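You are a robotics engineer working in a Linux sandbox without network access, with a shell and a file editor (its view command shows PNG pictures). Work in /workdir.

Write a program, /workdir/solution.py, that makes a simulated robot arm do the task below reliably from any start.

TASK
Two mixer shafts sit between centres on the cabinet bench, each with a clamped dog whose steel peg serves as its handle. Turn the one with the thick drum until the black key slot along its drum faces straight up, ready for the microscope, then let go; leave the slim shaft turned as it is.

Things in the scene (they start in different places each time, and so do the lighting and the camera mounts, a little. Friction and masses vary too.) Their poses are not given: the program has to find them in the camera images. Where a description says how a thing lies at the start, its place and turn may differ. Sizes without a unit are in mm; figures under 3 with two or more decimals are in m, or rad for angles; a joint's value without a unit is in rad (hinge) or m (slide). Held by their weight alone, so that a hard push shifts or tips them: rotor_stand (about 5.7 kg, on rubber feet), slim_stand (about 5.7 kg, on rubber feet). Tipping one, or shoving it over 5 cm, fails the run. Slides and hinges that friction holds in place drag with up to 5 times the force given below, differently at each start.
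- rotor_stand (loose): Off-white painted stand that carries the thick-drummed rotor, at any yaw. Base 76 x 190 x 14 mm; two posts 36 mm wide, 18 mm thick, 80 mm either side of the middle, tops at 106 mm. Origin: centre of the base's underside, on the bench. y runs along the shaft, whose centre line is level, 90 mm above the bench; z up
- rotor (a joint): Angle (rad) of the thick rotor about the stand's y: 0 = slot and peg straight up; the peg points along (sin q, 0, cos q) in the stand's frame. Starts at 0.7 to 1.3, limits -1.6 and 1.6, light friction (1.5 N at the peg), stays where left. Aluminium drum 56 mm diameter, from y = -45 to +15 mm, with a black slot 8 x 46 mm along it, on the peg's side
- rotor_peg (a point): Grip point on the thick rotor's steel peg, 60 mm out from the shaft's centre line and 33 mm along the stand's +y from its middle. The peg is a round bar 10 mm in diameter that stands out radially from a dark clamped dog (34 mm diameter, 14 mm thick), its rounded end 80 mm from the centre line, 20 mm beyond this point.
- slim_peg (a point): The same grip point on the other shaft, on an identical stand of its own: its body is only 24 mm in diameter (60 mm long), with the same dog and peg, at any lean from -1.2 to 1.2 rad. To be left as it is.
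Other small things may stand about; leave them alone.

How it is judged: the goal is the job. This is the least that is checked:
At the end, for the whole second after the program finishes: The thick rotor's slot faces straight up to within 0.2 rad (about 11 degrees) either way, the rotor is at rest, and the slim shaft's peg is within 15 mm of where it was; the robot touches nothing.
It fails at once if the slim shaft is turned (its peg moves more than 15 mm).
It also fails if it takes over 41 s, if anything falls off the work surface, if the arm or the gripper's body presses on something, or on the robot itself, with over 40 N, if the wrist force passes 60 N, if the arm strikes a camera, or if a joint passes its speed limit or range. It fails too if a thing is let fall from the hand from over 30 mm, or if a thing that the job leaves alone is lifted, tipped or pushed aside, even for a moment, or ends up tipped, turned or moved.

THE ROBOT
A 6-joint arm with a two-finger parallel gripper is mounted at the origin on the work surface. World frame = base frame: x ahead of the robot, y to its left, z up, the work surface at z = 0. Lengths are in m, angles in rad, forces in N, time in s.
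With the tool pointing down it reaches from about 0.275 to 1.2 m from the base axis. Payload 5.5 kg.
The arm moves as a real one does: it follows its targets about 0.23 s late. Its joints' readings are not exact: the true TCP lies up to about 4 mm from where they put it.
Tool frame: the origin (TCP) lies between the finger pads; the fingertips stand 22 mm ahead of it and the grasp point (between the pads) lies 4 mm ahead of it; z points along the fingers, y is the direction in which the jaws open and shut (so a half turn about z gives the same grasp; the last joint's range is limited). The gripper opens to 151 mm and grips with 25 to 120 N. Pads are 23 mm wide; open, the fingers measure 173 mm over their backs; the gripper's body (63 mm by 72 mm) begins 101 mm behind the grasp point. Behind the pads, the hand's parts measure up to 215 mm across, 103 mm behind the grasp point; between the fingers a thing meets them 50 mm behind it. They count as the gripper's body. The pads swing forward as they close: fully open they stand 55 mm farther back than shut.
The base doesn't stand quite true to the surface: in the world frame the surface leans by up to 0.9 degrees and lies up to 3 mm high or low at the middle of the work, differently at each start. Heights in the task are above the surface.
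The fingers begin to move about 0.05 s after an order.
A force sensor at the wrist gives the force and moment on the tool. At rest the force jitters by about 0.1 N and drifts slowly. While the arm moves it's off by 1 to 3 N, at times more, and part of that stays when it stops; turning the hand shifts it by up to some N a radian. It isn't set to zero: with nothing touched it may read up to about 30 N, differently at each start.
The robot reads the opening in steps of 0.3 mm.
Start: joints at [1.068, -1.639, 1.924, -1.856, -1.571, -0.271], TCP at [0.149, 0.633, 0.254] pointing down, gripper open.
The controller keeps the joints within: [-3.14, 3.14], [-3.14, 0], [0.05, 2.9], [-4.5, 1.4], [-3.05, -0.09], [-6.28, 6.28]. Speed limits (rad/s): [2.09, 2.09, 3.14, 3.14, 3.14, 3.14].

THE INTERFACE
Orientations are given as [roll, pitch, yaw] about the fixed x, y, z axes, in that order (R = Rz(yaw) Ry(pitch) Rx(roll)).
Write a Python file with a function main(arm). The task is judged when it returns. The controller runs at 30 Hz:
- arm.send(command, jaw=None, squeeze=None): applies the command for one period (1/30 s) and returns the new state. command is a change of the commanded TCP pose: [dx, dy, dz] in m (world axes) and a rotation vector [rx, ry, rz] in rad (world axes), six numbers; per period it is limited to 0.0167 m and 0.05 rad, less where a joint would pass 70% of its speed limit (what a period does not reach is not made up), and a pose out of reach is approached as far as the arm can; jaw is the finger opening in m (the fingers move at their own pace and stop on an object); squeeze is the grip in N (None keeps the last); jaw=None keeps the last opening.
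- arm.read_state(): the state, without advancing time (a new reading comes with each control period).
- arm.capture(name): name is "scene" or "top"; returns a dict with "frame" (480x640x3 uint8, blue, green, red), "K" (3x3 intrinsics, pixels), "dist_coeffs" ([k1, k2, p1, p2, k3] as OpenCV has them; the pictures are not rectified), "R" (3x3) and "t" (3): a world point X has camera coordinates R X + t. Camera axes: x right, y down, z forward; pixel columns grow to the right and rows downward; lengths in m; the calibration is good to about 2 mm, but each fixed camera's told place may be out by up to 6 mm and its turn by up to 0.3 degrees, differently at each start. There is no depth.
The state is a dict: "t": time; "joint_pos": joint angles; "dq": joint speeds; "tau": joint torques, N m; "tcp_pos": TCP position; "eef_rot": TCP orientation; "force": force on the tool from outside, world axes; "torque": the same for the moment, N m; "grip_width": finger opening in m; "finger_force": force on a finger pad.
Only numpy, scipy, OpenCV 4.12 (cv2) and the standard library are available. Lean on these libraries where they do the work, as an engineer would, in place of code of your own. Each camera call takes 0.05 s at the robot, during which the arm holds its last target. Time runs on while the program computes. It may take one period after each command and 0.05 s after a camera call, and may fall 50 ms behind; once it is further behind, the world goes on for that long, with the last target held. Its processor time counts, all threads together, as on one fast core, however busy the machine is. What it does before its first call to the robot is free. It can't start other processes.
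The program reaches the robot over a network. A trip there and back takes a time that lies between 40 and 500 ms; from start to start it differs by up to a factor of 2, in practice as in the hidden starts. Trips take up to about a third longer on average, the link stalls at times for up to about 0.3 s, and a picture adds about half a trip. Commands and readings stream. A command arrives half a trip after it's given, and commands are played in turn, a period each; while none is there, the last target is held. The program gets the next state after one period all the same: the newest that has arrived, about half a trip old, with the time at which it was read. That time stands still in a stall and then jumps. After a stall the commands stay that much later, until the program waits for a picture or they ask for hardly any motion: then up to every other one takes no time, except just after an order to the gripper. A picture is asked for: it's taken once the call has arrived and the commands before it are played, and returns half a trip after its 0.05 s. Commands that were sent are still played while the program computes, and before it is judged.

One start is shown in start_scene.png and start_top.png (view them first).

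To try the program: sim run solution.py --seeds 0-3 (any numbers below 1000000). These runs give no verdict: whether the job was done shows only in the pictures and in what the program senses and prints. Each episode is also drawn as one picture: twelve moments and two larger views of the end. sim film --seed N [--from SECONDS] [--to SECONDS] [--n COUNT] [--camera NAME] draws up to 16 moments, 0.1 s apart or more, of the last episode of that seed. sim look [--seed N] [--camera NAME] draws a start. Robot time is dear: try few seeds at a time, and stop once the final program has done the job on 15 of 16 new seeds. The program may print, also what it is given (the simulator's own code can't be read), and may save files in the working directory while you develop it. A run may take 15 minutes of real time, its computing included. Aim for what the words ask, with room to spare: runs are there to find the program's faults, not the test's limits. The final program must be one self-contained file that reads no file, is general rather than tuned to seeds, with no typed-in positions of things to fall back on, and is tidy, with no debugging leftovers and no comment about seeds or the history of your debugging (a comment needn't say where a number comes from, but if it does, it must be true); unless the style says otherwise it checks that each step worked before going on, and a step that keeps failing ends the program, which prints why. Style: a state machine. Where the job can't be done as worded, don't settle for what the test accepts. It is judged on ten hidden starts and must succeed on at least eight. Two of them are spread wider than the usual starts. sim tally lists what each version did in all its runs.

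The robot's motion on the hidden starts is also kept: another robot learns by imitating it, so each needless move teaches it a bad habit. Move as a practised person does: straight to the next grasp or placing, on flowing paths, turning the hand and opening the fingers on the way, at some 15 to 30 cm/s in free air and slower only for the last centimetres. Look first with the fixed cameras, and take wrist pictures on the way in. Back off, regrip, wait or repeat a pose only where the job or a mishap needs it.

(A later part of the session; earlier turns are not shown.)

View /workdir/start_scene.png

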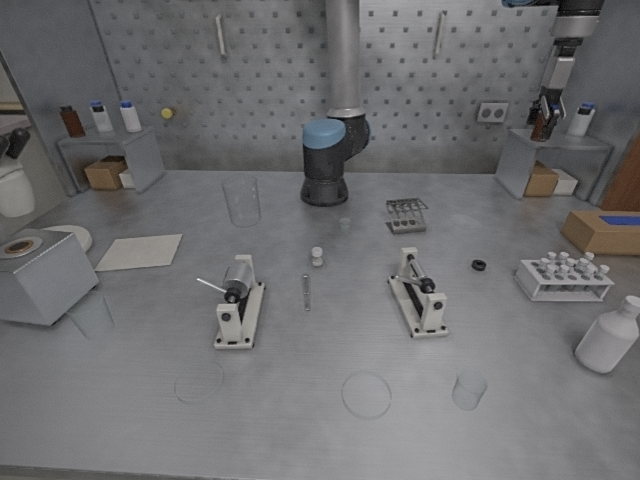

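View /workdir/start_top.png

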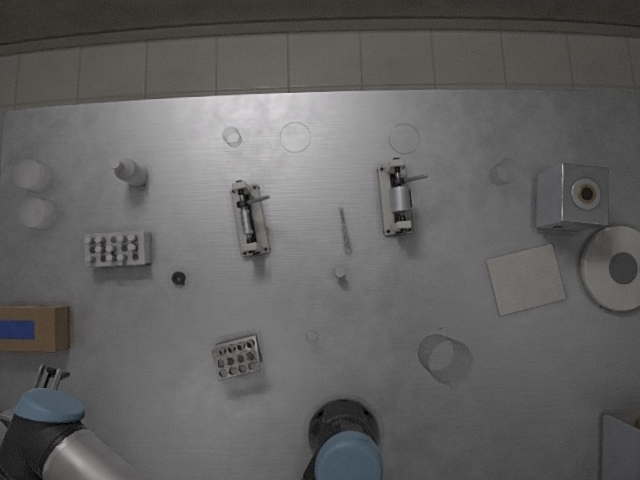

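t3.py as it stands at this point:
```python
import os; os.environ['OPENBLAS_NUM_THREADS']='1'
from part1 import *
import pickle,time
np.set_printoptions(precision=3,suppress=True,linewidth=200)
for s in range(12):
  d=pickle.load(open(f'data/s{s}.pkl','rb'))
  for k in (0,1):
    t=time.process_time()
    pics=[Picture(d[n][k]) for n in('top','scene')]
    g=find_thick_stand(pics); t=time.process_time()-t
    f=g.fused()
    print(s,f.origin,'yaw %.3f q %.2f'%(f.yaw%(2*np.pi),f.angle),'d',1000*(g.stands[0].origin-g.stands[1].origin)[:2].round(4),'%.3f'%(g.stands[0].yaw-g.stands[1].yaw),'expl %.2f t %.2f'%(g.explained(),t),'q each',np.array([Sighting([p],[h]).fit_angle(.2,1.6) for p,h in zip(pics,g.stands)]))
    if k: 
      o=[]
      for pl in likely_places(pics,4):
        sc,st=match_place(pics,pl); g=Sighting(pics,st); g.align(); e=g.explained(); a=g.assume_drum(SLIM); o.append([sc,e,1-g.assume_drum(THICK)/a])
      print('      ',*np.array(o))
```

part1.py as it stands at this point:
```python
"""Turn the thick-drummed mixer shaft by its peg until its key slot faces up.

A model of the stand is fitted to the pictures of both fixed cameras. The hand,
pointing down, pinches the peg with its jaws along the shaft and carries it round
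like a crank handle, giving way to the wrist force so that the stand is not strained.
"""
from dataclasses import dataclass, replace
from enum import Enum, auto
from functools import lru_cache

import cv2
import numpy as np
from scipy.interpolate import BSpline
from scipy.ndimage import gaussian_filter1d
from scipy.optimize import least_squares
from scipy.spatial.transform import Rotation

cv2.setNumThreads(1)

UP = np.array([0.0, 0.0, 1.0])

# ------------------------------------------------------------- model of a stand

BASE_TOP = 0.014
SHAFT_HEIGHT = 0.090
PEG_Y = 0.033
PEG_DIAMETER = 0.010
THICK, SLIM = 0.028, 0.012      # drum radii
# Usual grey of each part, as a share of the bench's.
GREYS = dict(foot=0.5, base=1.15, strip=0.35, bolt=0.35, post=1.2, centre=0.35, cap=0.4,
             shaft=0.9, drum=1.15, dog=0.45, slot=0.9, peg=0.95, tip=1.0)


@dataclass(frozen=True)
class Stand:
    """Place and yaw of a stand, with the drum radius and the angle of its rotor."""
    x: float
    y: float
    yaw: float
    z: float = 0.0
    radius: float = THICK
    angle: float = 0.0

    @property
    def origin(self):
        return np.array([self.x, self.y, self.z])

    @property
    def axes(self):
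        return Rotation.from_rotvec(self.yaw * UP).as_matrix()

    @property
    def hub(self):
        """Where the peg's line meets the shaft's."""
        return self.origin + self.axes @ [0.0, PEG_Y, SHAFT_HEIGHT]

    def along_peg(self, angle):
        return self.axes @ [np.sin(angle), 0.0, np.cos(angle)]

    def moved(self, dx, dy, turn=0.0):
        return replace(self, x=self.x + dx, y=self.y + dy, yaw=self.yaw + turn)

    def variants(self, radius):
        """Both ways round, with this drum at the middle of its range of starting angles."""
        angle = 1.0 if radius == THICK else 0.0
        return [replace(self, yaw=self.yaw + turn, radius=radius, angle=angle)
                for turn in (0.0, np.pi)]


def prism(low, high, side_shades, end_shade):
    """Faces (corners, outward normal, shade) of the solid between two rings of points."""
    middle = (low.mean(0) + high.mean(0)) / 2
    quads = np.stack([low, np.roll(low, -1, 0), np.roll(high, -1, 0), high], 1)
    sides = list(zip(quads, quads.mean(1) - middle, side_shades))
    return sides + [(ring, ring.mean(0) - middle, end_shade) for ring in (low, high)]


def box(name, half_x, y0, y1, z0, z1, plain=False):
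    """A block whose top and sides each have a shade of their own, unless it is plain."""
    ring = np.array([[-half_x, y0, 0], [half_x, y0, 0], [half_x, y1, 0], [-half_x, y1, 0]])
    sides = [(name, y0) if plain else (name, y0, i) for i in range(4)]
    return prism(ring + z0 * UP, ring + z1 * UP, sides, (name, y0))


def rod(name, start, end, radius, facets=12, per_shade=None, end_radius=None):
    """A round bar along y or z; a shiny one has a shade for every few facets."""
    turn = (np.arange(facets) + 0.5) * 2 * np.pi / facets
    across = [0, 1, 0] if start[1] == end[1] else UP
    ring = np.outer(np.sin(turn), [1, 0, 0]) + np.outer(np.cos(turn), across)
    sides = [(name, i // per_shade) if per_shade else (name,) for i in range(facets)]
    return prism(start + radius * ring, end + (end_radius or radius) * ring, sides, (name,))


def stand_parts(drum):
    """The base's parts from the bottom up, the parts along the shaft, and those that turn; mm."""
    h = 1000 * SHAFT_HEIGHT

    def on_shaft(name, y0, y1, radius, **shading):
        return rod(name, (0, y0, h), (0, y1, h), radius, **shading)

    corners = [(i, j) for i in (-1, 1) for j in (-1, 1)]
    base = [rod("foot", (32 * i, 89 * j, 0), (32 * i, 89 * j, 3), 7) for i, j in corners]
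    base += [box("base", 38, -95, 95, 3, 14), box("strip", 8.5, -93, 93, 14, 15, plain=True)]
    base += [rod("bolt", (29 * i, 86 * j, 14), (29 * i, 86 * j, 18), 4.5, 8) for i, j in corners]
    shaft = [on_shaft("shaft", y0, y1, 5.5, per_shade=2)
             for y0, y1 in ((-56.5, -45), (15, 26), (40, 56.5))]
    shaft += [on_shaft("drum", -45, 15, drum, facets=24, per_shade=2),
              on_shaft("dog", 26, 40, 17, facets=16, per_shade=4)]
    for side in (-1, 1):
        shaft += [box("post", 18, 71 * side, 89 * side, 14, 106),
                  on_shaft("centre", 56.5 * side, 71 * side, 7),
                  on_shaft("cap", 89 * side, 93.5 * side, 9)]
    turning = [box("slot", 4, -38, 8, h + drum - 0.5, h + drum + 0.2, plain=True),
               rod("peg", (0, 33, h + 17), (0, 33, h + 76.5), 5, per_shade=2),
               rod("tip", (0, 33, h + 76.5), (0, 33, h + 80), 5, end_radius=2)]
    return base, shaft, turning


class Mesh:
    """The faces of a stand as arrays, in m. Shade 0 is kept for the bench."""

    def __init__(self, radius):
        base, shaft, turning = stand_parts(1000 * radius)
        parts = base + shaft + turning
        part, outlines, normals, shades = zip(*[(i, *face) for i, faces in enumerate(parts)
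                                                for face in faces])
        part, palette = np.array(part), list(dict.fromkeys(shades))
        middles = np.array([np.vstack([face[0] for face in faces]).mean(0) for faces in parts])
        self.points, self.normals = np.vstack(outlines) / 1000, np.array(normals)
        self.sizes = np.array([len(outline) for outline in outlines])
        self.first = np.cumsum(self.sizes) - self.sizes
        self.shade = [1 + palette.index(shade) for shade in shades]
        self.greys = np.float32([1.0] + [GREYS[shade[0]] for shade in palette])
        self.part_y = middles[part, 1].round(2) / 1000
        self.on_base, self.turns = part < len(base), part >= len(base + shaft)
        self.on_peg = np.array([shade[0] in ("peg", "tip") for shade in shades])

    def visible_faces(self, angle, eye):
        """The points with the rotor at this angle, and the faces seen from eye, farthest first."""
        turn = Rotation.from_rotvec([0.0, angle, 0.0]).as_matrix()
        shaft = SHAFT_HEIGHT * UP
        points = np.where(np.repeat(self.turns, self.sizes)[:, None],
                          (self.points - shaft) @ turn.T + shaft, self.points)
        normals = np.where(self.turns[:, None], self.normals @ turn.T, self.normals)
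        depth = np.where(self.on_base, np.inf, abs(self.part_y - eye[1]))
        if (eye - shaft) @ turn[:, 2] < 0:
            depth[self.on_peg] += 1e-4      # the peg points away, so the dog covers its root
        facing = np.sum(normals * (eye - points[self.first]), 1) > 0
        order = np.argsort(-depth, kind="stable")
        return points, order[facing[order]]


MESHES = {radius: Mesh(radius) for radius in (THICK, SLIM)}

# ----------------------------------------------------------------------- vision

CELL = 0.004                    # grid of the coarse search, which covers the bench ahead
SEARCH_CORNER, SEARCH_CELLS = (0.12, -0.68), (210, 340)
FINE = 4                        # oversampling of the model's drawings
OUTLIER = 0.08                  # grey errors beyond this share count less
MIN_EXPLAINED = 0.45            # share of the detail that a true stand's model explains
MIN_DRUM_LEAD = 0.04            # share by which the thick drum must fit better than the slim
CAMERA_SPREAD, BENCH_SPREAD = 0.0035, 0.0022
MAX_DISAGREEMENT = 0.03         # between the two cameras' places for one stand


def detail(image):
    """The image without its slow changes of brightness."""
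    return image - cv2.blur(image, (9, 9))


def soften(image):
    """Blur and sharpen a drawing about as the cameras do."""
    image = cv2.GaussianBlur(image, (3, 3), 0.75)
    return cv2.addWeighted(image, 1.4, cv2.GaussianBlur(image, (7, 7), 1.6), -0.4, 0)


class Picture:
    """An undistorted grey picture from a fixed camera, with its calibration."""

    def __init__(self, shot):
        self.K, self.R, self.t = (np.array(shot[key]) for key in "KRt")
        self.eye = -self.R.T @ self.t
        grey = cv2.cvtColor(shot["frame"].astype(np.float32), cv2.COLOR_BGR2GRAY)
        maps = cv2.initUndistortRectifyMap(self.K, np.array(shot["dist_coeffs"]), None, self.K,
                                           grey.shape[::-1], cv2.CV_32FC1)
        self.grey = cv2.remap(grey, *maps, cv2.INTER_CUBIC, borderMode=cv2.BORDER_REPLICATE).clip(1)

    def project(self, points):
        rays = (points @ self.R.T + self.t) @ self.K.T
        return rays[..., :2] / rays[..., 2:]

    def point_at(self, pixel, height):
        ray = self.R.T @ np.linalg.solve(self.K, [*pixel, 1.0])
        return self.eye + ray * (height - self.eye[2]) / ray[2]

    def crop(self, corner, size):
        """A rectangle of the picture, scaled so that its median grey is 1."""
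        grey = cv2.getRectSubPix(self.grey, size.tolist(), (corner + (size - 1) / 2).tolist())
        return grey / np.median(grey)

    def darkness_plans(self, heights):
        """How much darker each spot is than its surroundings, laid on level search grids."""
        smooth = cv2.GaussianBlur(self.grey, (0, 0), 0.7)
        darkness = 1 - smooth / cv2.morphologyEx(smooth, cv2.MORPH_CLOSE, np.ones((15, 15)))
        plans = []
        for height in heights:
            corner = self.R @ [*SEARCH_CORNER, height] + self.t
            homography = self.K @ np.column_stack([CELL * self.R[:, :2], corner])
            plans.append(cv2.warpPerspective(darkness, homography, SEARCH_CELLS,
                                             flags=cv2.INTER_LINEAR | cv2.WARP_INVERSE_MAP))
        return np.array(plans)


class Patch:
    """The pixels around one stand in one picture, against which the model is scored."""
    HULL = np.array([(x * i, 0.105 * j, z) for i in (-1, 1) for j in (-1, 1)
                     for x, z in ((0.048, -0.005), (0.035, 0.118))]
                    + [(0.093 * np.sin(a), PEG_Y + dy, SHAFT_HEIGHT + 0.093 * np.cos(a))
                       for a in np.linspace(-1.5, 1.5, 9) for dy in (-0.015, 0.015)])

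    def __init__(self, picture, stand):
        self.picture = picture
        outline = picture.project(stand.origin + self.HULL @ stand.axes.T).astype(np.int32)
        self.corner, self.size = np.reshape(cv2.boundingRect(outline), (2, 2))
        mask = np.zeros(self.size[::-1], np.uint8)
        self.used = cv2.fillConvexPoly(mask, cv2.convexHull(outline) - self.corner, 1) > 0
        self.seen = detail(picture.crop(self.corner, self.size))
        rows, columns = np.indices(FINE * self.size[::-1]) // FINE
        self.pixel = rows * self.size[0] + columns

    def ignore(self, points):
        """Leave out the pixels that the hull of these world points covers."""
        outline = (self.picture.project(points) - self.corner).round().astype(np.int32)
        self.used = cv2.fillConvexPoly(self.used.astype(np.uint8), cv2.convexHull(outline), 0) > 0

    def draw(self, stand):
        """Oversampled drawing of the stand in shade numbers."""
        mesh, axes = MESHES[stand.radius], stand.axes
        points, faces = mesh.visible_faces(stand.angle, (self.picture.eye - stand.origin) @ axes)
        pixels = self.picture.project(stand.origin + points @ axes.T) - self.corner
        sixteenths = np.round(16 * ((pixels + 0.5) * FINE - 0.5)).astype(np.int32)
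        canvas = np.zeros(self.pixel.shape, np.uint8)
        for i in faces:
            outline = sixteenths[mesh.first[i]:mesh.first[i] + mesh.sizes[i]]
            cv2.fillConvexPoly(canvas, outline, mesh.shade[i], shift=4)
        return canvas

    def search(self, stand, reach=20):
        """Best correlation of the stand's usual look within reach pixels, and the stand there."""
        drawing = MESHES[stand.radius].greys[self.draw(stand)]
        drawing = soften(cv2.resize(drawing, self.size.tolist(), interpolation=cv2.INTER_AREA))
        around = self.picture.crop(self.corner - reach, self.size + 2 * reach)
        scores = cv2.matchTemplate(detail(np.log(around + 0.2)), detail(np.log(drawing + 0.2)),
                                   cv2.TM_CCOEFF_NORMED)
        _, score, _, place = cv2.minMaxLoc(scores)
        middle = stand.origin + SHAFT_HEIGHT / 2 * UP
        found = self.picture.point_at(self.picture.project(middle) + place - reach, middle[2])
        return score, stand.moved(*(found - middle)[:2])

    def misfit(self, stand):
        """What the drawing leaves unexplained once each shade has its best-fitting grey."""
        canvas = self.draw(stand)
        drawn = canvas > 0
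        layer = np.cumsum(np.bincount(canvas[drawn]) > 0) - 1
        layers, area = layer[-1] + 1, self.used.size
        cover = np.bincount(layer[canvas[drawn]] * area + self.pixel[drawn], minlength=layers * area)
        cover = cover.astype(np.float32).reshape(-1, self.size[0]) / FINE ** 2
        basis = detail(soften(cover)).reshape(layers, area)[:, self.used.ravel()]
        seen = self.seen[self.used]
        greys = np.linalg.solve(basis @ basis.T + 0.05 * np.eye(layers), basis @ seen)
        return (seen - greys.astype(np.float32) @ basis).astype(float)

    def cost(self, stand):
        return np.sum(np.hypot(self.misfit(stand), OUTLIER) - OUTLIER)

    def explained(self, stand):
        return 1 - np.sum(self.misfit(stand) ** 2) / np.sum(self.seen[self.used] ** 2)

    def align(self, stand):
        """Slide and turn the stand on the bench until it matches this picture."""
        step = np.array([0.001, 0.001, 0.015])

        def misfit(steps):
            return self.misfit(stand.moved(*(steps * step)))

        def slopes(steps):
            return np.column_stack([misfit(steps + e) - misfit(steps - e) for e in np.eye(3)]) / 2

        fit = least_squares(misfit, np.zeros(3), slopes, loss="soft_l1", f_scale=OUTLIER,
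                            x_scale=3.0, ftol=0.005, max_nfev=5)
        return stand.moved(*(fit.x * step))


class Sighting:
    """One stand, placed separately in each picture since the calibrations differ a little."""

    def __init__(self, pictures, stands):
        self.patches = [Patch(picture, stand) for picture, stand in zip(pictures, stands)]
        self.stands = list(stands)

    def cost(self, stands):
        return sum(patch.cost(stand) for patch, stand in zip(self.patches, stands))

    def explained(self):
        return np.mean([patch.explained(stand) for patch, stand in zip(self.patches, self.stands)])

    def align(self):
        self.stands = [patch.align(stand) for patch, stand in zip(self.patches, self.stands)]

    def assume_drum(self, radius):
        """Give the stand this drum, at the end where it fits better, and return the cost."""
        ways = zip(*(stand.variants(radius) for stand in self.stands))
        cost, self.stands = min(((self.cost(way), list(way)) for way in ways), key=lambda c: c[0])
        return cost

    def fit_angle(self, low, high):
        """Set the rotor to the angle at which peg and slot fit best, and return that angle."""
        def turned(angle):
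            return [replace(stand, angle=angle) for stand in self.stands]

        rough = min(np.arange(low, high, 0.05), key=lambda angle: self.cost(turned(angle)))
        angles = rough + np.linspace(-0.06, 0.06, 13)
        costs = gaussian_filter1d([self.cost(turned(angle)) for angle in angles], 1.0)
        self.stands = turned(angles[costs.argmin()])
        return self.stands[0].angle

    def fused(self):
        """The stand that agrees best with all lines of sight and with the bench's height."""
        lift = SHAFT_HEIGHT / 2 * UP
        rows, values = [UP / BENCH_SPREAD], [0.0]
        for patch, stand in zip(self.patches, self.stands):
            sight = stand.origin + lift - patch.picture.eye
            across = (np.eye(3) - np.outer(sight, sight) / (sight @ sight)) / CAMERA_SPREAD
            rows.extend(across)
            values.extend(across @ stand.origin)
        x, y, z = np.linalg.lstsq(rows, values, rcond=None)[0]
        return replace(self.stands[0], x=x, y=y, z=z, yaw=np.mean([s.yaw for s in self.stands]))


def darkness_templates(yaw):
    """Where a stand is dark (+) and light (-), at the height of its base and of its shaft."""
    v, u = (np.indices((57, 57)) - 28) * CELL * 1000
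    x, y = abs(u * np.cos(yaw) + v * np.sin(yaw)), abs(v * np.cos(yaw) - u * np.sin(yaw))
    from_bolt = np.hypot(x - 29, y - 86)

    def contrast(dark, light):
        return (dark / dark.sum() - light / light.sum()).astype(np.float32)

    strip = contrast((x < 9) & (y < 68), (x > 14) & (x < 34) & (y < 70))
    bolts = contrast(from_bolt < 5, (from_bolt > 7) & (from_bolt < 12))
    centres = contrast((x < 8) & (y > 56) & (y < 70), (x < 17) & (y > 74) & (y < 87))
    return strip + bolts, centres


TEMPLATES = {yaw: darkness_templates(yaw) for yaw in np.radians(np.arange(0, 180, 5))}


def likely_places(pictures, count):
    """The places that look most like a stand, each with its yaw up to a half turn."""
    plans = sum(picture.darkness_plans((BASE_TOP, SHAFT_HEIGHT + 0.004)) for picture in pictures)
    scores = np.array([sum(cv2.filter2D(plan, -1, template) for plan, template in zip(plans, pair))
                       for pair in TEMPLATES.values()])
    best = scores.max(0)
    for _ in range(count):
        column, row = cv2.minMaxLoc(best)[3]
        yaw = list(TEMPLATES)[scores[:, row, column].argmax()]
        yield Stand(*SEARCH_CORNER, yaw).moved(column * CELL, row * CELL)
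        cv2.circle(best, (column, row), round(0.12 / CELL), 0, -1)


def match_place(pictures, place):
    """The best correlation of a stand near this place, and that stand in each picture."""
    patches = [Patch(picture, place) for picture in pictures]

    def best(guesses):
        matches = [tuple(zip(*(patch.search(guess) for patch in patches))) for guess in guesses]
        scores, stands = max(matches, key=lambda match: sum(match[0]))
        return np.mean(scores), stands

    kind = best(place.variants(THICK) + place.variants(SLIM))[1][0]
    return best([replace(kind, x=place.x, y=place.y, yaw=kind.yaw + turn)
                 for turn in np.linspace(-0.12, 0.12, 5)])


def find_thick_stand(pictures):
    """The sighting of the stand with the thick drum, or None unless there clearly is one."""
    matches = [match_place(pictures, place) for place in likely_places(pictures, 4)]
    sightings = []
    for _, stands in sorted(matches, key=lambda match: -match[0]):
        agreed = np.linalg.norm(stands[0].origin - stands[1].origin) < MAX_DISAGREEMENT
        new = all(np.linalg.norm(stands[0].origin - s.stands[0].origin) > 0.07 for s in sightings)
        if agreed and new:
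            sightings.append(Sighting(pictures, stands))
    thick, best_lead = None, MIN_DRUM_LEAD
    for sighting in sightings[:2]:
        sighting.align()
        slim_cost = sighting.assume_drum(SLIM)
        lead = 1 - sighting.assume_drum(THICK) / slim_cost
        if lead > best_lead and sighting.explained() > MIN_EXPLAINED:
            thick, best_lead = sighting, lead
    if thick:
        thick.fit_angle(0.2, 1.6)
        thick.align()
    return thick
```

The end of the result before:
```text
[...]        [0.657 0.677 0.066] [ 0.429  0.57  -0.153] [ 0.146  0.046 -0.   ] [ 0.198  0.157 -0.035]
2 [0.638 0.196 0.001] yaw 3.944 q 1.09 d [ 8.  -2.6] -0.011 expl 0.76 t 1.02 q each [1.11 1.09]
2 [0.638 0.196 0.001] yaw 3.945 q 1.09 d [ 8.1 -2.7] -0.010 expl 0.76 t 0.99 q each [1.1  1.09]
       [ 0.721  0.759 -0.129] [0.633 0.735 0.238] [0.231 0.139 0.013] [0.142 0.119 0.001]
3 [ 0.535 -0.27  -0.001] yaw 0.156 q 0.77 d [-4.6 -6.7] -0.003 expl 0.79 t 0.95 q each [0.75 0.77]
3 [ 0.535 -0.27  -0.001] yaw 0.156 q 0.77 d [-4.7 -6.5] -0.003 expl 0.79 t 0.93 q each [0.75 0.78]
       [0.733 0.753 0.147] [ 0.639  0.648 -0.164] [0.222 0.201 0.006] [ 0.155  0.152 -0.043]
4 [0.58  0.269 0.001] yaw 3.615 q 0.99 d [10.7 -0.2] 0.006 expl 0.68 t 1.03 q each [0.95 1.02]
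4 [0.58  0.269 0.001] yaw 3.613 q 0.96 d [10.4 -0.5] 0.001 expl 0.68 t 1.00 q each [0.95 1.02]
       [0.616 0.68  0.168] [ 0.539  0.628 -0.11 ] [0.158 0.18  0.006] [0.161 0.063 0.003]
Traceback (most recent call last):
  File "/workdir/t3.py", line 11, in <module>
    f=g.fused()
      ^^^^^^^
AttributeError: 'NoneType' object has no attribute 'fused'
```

```bash
cd /workdir; cat > t4.py <<'E'
import os; os.environ['OPENBLAS_NUM_THREADS']='1'
from part1 import *
import pickle,time
np.set_printoptions(precision=3,suppress=True,linewidth=200)
O=[]
for s in range(12):
      d=pickle.load(open(f'data/s{s}.pkl','rb'))
      pics=[Picture(d[n][0]) for n in('top','scene')]
      o=[];G=[]
      for pl in likely_places(pics,2):
        sc,st=match_place(pics,pl); g=Sighting(pics,st); g.align(); e=g.explained(); a=g.assume_drum(SLIM); o.append([sc,st[0].radius,e,1-g.assume_drum(THICK)/a]);G.append(g)
      print(s,*np.array(o))
      g=G[np.argmax(np.array(o)[:,3])]
      if s in(0,1,4,5):
        g.fit_angle(.2,1.6);g.align(); print(g.stands)
        for p,h in zip(g.patches,g.stands):
            im=cv2.resize(np.clip(p.picture.crop(p.corner,p.size)*120,0,255).astype(np.uint8),None,fx=4,fy=4,interpolation=cv2.INTER_CUBIC)
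            im=cv2.cvtColor(im,cv2.COLOR_GRAY2BGR)
            c=MESHES[THICK].greys[p.draw(h)]; e=(c!=np.roll(c,1,0))|(c!=np.roll(c,1,1))
            im2=im.copy(); im2[e]=(0,0,255)
            for i in(im,im2):
                z=np.zeros((420,480,3),np.uint8); z[:i.shape[0],:i.shape[1]]=i[:420,:480];O.append(z)
cv2.imwrite('pics/z.png',np.vstack([np.hstack(O[i:i+4]) for i in range(0,16,4)]))
E
python3 t4.py
```

View /workdir/pics/z.png

```text
0 [0.668 0.028 0.698 0.117] [ 0.636  0.012  0.706 -0.235]
[Stand(x=np.float64(0.5167309540089424), y=np.float64(0.08717023102086391), yaw=np.float64(3.1069090750747166), z=0.0, radius=0.028, angle=np.float64(1.2499999999999998)), Stand(x=np.float64(0.49670602375605494), y=np.float64(0.08463007731280306), yaw=np.float64(3.1335391167350015), z=0.0, radius=0.028, angle=np.float64(1.2499999999999998))]
1 [0.657 0.028 0.676 0.066] [ 0.431  0.028  0.57  -0.152]
[Stand(x=np.float64(0.6054275013689894), y=np.float64(-0.09757072958909903), yaw=np.float64(2.946846730298646), z=0.0, radius=0.028, angle=np.float64(0.7)), Stand(x=np.float64(0.6165292941656565), y=np.float64(-0.10796737229431945), yaw=np.float64(2.9436965946295897), z=0.0, radius=0.028, angle=np.float64(0.7))]
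2 [ 0.719  0.012  0.757 -0.128] [0.645 0.028 0.732 0.24 ]
3 [0.734 0.028 0.754 0.148] [ 0.64   0.012  0.647 -0.159]
4 [0.616 0.028 0.682 0.173] [ 0.542  0.012  0.631 -0.114]
[Stand(x=np.float64(0.5834604313323228), y=np.float64(0.2697906885721193), yaw=np.float64(3.6181821652811634), z=0.0, radius=0.028, angle=np.float64(0.9899999999999998)), Stand(x=np.float64(0.5727905343568493), y=np.float64(0.2700314534447905), yaw=np.float64(3.6117292796312053), z=0.0, radius=0.028, angle=np.float64(0.9899999999999998))]
5 [ 0.579  0.012  0.682 -0.253] [0.627 0.028 0.568 0.032]
[Stand(x=np.float64(0.4783378743132941), y=np.float64(-0.09614819804080471), yaw=np.float64(5.174229466335562), z=0.0, radius=0.028, angle=np.float64(1.3199999999999996)), Stand(x=np.float64(0.48053543770332774), y=np.float64(-0.09841347314507935), yaw=np.float64(5.177405192898474), z=0.0, radius=0.028, angle=np.float64(1.3199999999999996))]
6 [ 0.55   0.028  0.547 -0.202] [0.452 0.012 0.396 0.035]
7 [0.68  0.028 0.749 0.243] [ 0.662  0.028  0.587 -0.129]
8 [0.66  0.028 0.714 0.282] [ 0.428  0.012  0.686 -0.45 ]
9 [ 0.622  0.012  0.726 -0.228] [0.685 0.028 0.777 0.322]
10 [ 0.561  0.012  0.671 -0.247] [0.412 0.028 0.612 0.173]
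11 [0.734 0.028 0.771 0.218] [ 0.475  0.028  0.52  -0.197]
```

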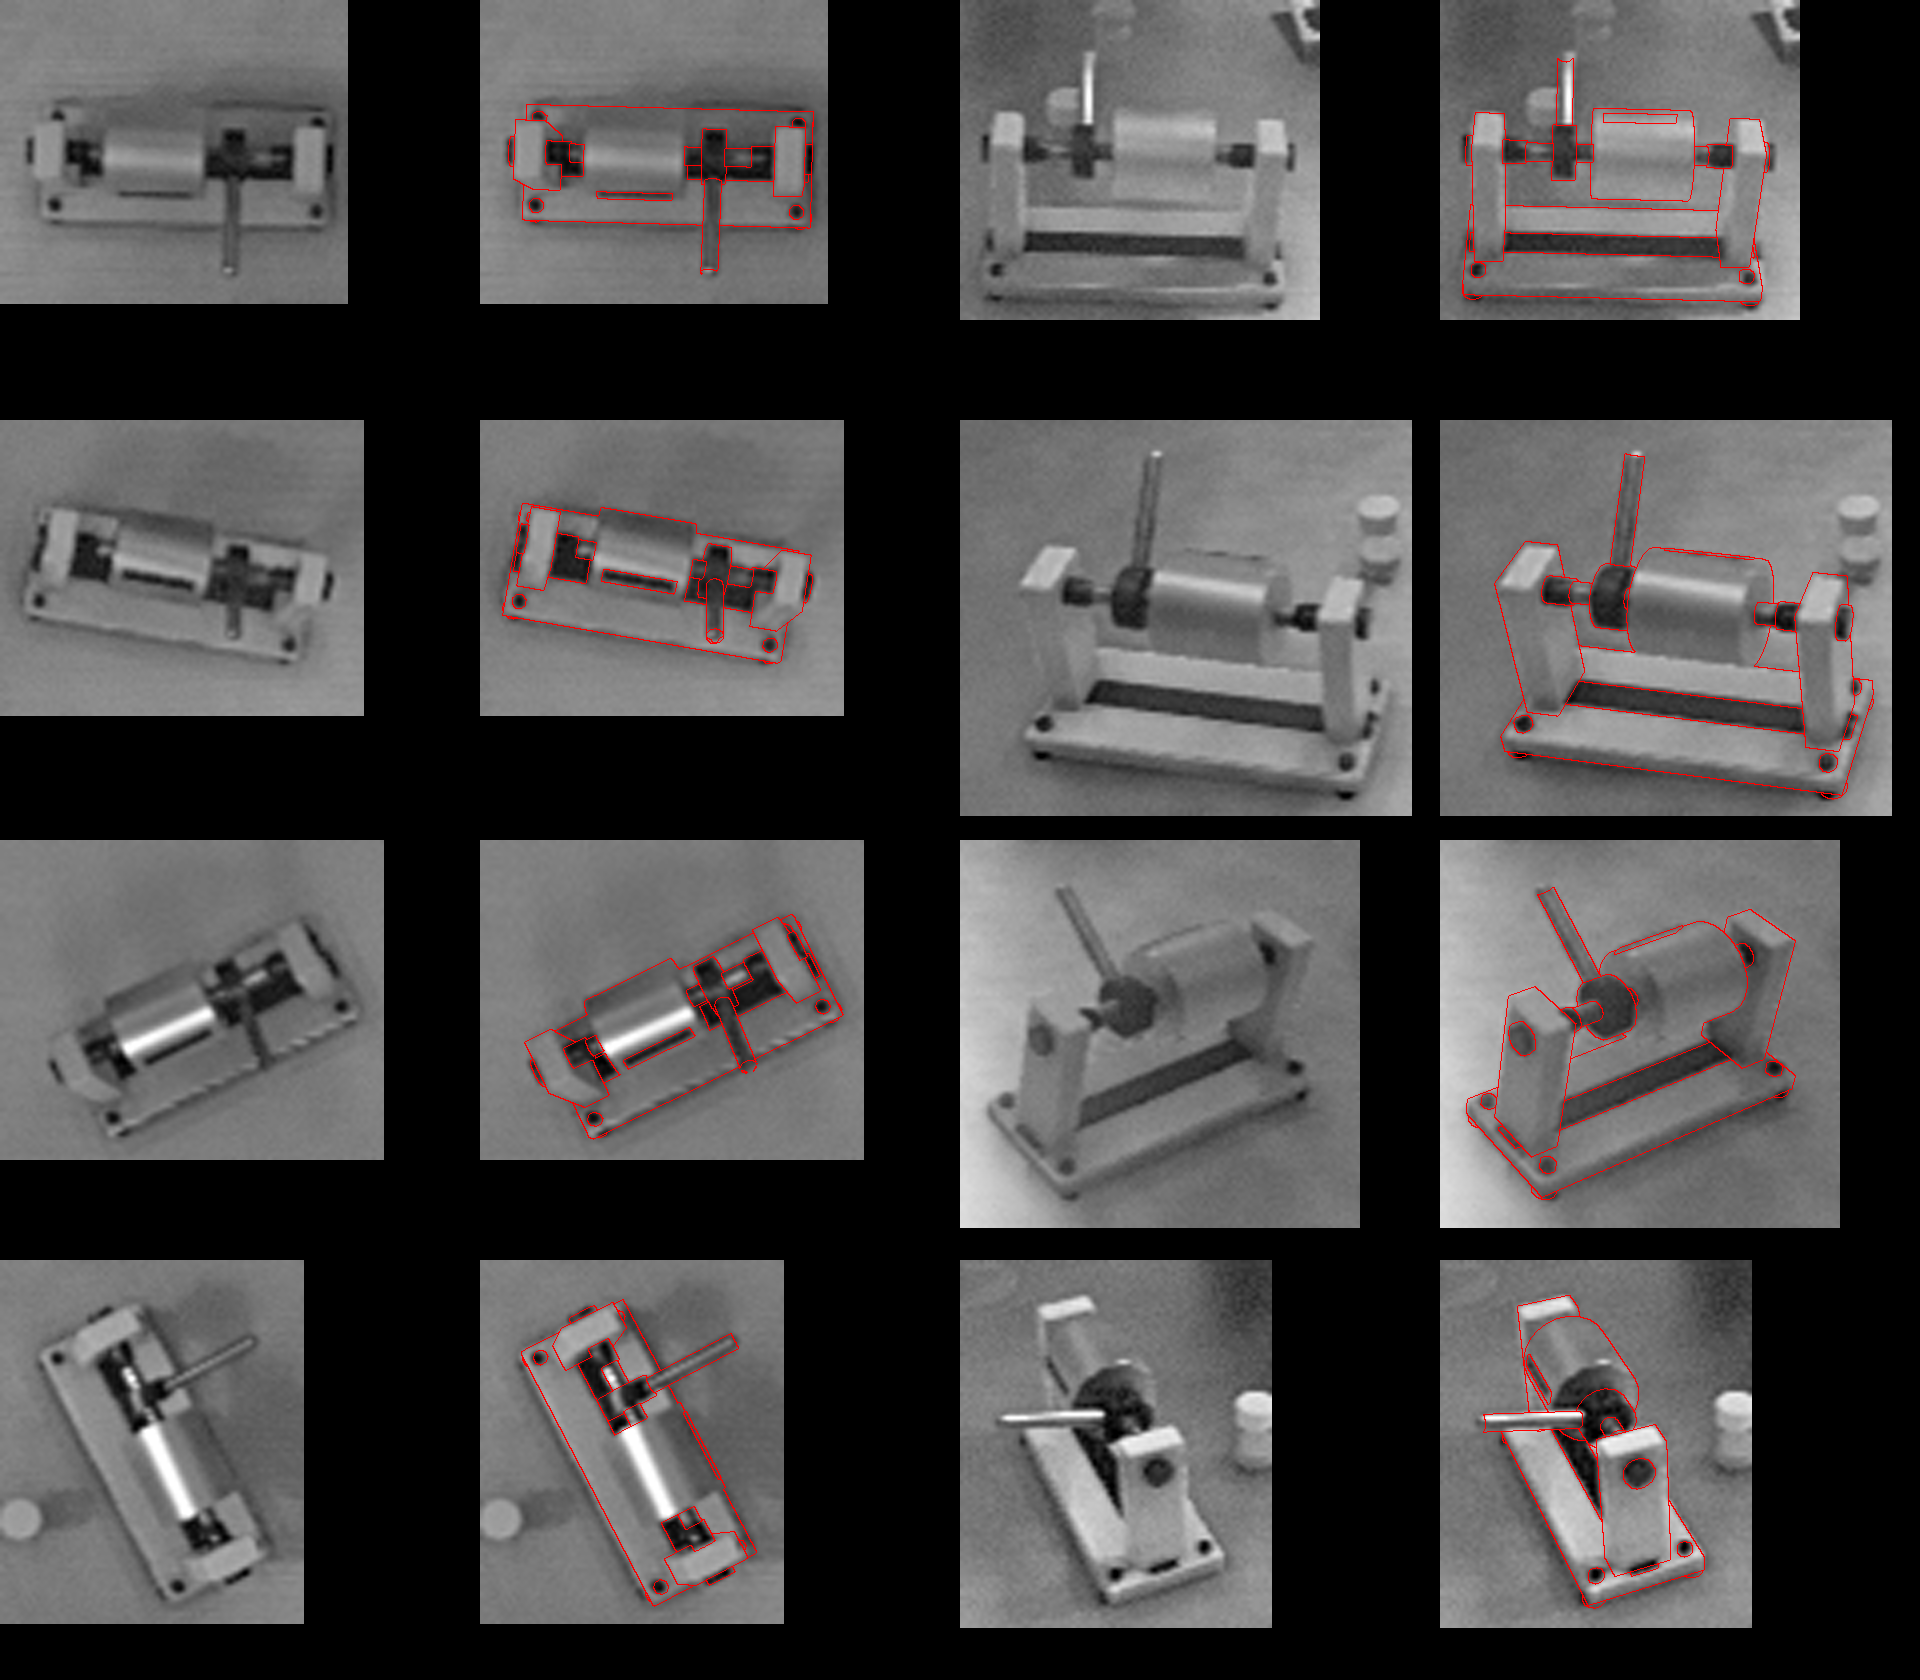

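```bash
cd /workdir; python3 - <<'E'
s=open('part1.py').read()
def R(a,b):
    global s
    assert a in s,a
    s=s.replace(a,b)
R('''        """Both ways round, with this drum at the middle of its range of starting angles."""
        angle = 1.0 if radius == THICK else 0.0
        return [replace(self, yaw=self.yaw + turn, radius=radius, angle=angle)
                for turn in (0.0, np.pi)]''','''        """The stand with this drum, both ways round."""
        return [replace(self, yaw=self.yaw + turn, radius=radius) for turn in (0.0, np.pi)]''')
R("angle: float = 0.0","angle: float = 1.0")
R("centre=0.35, cap","black=0.35, cap");R(" slot=0.9,","")
R('on_shaft("centre"','on_shaft("black"');R('box("slot"','box("black"')
R('''    sides = [(name, y0) if plain else (name, y0, i) for i in range(4)]
    return prism(ring + z0 * UP, ring + z1 * UP, sides, (name, y0))''','''    shades = [(name,) if plain else (name, y0, i) for i in range(5)]
    return prism(ring + z0 * UP, ring + z1 * UP, shades[:4], shades[4])''')
R("facets=24, per_shade=2","facets=24, per_shade=1")
R('''        drawing = MESHES[stand.radius].greys[self.draw(stand)]
        drawing = soften(cv2.resize(drawing, self.size.tolist(), interpolation=cv2.INTER_AREA))
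        around = self.picture.crop(self.corner - reach, self.size + 2 * reach)
        scores = cv2.matchTemplate(detail(np.log(around + 0.2)), detail(np.log(drawing + 0.2)),
                                   cv2.TM_CCOEFF_NORMED)
        _, score, _, place = cv2.minMaxLoc(scores)
''','''        around = detail(np.log(self.picture.crop(self.corner - reach, self.size + 2 * reach) + 0.1))
        canvas, scores = self.draw(stand), []
        for bench in BENCH_GREYS:
            drawing = np.float32([bench, *MESHES[stand.radius].greys]).take(canvas)
            drawing = soften(cv2.resize(drawing, self.size.tolist(), interpolation=cv2.INTER_AREA))
            scores.append(cv2.matchTemplate(around, detail(np.log(drawing + 0.1)),
                                            cv2.TM_CCOEFF_NORMED))
        _, score, _, place = cv2.minMaxLoc(np.max(scores, 0))
''')
R("np.float32([1.0] + [GREYS[shade[0]] for shade in palette])","[GREYS[shade[0]] for shade in palette]")
R("# Usual grey of each part, as a share of the bench's.","# Usual grey of each part (the centres and the slot are \"black\"), and of the bench, dull or glaring.")
R("tip=1.0)\n","tip=1.0)\nBENCH_GREYS = (1.0, 2.0)\n")
a=s.index("    thick, best_lead = None")
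s=s[:a]+'''    if len(sightings) < 2:
        return None
    (low, _), (high, thick) = sorted(((s.thickness(), s) for s in sightings[:2]), key=lambda s: s[0])
    thick.fit_angle(0.2, 1.6)
    thick.align()
    return thick if high - low > MIN_DRUM_LEAD and thick.explained() > MIN_EXPLAINED else None
'''
R('''    def fit_angle(''','''    def thickness(self):
        """Share by which the thick drum fits better than the slim one. The thick one is left on."""
        self.align()
        slim_cost = self.assume_drum(SLIM)
        return 1 - self.assume_drum(THICK) / slim_cost

    def fit_angle(''')
R("MIN_DRUM_LEAD = 0.04            # share by which the thick drum must fit better than the slim","MIN_DRUM_LEAD = 0.06            # by how much one stand must look thicker than the other")
R("return np.mean([patch.explained(stand) for patch, stand in zip(self.patches, self.stands)])","return min(patch.explained(stand) for patch, stand in zip(self.patches, self.stands))")
R("MIN_EXPLAINED = 0.45","MIN_EXPLAINED = 0.35")
open('part1.py','w').write(s)
E
python3 t3.py
cat > exp.py <<'E'

import pickle
def main(arm):
    log=[];shots={}
    shots['a']=[arm.capture(n) for n in('top','scene')]
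    g=find_thick_stand([Picture(s) for s in shots['a']]); st=g.fused(); print(st)
    S=arm.read_state(); pos=S['tcp_pos'].copy(); rot=Rotation.from_euler('xyz',S['eef_rot'])
    ph='app'
    def go(p,r,jaw=None):
        nonlocal pos,rot,S
        S=arm.send(np.r_[p-pos,(r*rot.inv()).as_rotvec()],jaw=jaw,squeeze=25); pos,rot=p.copy(),r
        log.append(dict(S,cmd=p.copy(),ph=ph,jaw=jaw))
    r=0.063;q0=st.angle;ey=st.axes[:,1]
    G=st.hub+r*st.along_peg(q0)+0.004*UP
    dy=(st.yaw-S['eef_rot'][2]+np.pi/2)%np.pi-np.pi/2
    top=np.r_[G[:2],0.28]
    c=np.array([pos,(pos+top)/2+[.05,0,0],top+(pos-top)*.15,top,G+.07*UP,G])
    P=BSpline(np.r_[0,0,0,np.linspace(0,1,4),1,1,1],c,3)(np.linspace(0,1,600))
    s=np.r_[0,np.cumsum(np.linalg.norm(np.diff(P,axis=0),axis=1))];m=(s[1:]+s[:-1])/2
    v=np.minimum(.28,np.minimum(np.sqrt(2*.6*m),np.sqrt(2*.2*(s[-1]-m))));T=np.r_[0,np.cumsum(np.diff(s)/v)]
    r0=rot
    for t in np.arange(1/30,T[-1]+1/30,1/30):
        u=min(1,t/(T[-1]*.75));u=u*u*(3-2*u)
        go(np.array([np.interp(t,T,P[:,i]) for i in range(3)]),Rotation.from_rotvec(UP*dy*u)*r0,0.044)
    ph='wait'
    for i in range(18): go(pos,rot)
    f0=np.mean([l['force'] for l in log[-4:]],0)
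    ph='close'
    db=lambda f,d:f-np.clip(f,-d,d)
    for i in range(90):
        f=(S['force']-f0)@ey
        go(pos+ey*np.clip(db(f,1)*.0005,-.008,.008)/30,rot,max(0,0.044-i*.0007))
    ph='turn'; off=pos-G; N=105
    for i in range(N+20):
        u=min(1,(i+1)/N);q=q0*(1-u*u*(3-2*u));f=S['force']-f0;er=st.along_peg(q)
        if np.linalg.norm(f)>40: print('abort');break
        off+=(ey*db(f@ey,1.5)+er*db(f@er,1.5))*.0005/30
        go(st.hub+r*er+.004*UP+off,rot)
    shots['b']=[arm.capture(n) for n in('top','scene')]
    ph='rel'
    for i in range(18): go(pos,rot,.044)
    p0=pos
    for i in range(45):
        u=min(1,(i+1)/30);go(p0+UP*.09*u*u*(3-2*u),rot)
    shots['c']=[arm.capture(n) for n in('top','scene')]
    for k in 'bc': print(k,Sighting([Picture(shots[k][1])],[g.stands[1]]).fit_angle(-.6,1.4))
    pickle.dump((log,shots,f0,st.axes,st.hub),open('data/e%d.pkl'%round(st.x*1000),'wb'))
E
cat part1.py exp.py > e1.py; sim run e1.py --seeds 0-1
```

```text
0 [0.511 0.085 0.002] yaw 3.123 q 1.12 d [19.5  2.6] -0.024 expl 0.66 t 1.00 q each [1.2  0.64]
0 [0.511 0.085 0.002] yaw 3.123 q 1.11 d [19.4  2.6] -0.023 expl 0.66 t 0.98 q each [1.19 0.64]
       [0.642 0.653 0.121] [ 0.666  0.706 -0.198] [0.215 0.081 0.047] [0.176 0.093 0.03 ]
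1 [ 0.609 -0.103 -0.001] yaw 2.944 q 0.65 d [-11.8  10.8] 0.005 expl 0.70 t 1.13 q each [0.66 0.68]
1 [ 0.609 -0.103 -0.001] yaw 2.945 q 0.65 d [-11.8  11. ] 0.003 expl 0.70 t 1.10 q each [0.66 0.69]
       [0.623 0.61  0.104] [ 0.556  0.611 -0.182] [ 0.137  0.027 -0.002] [0.24  0.111 0.009]
2 [0.638 0.196 0.001] yaw 3.944 q 1.09 d [ 8.1 -2.6] -0.009 expl 0.75 t 1.06 q each [1.11 1.09]
2 [0.638 0.196 0.001] yaw 3.944 q 1.09 d [ 7.9 -2.9] -0.008 expl 0.75 t 1.06 q each [1.1  1.09]
       [ 0.679  0.727 -0.129] [0.645 0.736 0.234] [0.238 0.087 0.016] [0.15  0.078 0.007]
3 [ 0.535 -0.27  -0.001] yaw 0.157 q 0.77 d [-4.7 -6.6] -0.003 expl 0.78 t 0.98 q each [0.76 0.78]
3 [ 0.535 -0.269 -0.001] yaw 0.157 q 0.77 d [-4.7 -6.6] -0.003 expl 0.77 t 0.94 q each [0.76 0.77]
       [0.652 0.524 0.145] [ 0.607  0.607 -0.101] [0.231 0.179 0.011] [0.193 0.087 0.012]
4 [0.581 0.269 0.002] yaw 3.607 q 1.02 d [11.9  0.1] -0.007 expl 0.64 t 0.98 q each [1.04 1.02]
4 [0.581 0.269 0.001] yaw 3.607 q 1.02 d [11.8  0. ] -0.006 expl 0.64 t 1.01 q each [1.03 1.02]
       [0.649 0.636 0.281] [ 0.681  0.715 -0.369] [0.191 0.109 0.033] [0.147 0.05  0.005]
5 [ 0.479 -0.097 -0.   ] yaw 5.177 q 1.32 d [-2.4  3.5] -0.004 expl 0.73 t 1.00 q each [1.55 1.32]
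5 [ 0.479 -0.097 -0.   ] yaw 5.176 q 1.32 d [-2.6  3.6] -0.004 expl 0.73 t 0.96 q each [1.33 1.32]
       [ 0.576  0.696 -0.257] [0.587 0.584 0.131] [0.17  0.066 0.001] [ 0.32   0.254 -0.047]
6 [0.458 0.117 0.   ] yaw 5.719 q 0.80 d [ 0.9 -0.7] -0.002 expl 0.71 t 0.97 q each [0.8  0.79]
6 [0.458 0.117 0.   ] yaw 5.719 q 0.80 d [ 0.7 -0.6] -0.002 expl 0.71 t 0.91 q each [0.81 0.79]
       [ 0.525  0.598 -0.181] [0.575 0.687 0.304] [0.174 0.071 0.008] [0.192 0.146 0.005]
7 [ 0.48  -0.242  0.001] yaw 4.658 q 1.02 d [ 6.9 -3.6] -0.005 expl 0.74 t 0.98 q each [1.02 1.01]
7 [ 0.48  -0.242  0.001] yaw 4.659 q 1.02 d [ 6.7 -3.6] -0.006 expl 0.75 t 0.98 q each [1.02 1.02]
       [0.683 0.74  0.204] [ 0.681  0.548 -0.132] [0.229 0.169 0.   ] [ 0.155  0.041 -0.   ]
8 [ 0.466  0.258 -0.001] yaw 1.556 q 1.00 d [-11.1  -1.8] -0.002 expl 0.73 t 0.93 q each [1.01 1.  ]
8 [ 0.466  0.258 -0.001] yaw 1.556 q 1.01 d [-10.9  -1.8] 0.000 expl 0.74 t 0.92 q each [1.01 1.01]
       [0.661 0.735 0.286] [ 0.565  0.635 -0.323] [0.212 0.068 0.004] [0.154 0.067 0.013]
9 [ 0.494 -0.1    0.001] yaw 1.451 q 0.98 d [8.5 1.6] -0.005 expl 0.78 t 1.01 q each [0.98 0.98]
9 [ 0.494 -0.1    0.001] yaw 1.450 q 0.99 d [8.6 1.5] -0.005 expl 0.78 t 1.00 q each [0.98 0.99]
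       [ 0.572  0.691 -0.18 ] [0.71  0.779 0.372] [0.276 0.148 0.008] [ 0.166  0.107 -0.001]
10 [ 0.661  0.241 -0.   ] yaw 4.136 q 1.28 d [-0.7 -5.6] -0.003 expl 0.71 t 1.05 q each [1.21 1.29]
10 [ 0.661  0.241 -0.   ] yaw 4.136 q 1.28 d [-0.7 -5.7] -0.002 expl 0.71 t 1.03 q each [1.21 1.29]
       [ 0.633  0.688 -0.179] [0.486 0.591 0.216] [0.242 0.156 0.032] [0.185 0.116 0.013]
11 [ 0.391  0.27  -0.001] yaw 3.583 q 1.09 d [-9.   4.1] 0.002 expl 0.77 t 1.01 q each [1.1  0.89]
11 [ 0.391  0.269 -0.001] yaw 3.583 q 1.08 d [-9.3  4.4] -0.001 expl 0.73 t 0.96 q each [1.1  0.66]
       [0.705 0.733 0.233] [ 0.569  0.536 -0.168] [0.314 0.172 0.032] [ 0.132  0.022 -0.001]
seed 0: ran (17.2 s, 1.35 s of it while the program computed)
  peaks (forces smoothed over 0.04 s; joint_speed as a share of its limit): {'wrist_N': 13.24, 'joint_speed': 0.32}
  printed:
    Stand(x=np.float64(0.5111683428789175), y=np.float64(0.08543321218335709), yaw=np.float64(3.122980712739885), z=np.float64(0.0024173591358286482), radius=0.028, angle=np.float64(1.14))
    b 0.2600000000000008
    c 0.2500000000000008
seed 1: ran (17.98 s, 1.61 s of it while the program computed)
  peaks (forces smoothed over 0.04 s; joint_speed as a share of its limit): {'wrist_N': 22.56, 'joint_speed': 0.3}
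  printed:
    Stand(x=np.float64(0.6088118040317649), y=np.float64(-0.10342969370428791), yaw=np.float64(2.945032422394265), z=np.float64(-0.001415503050492868), radius=0.028, angle=np.float64(0.6499999999999999))
    b 0.12000000000000065
    c 0.11000000000000065
seed 0 drawn, picture: /workdir/pics/film_14_0.png
seed 1 drawn, picture: /workdir/pics/film_14_1.png
2 run
```

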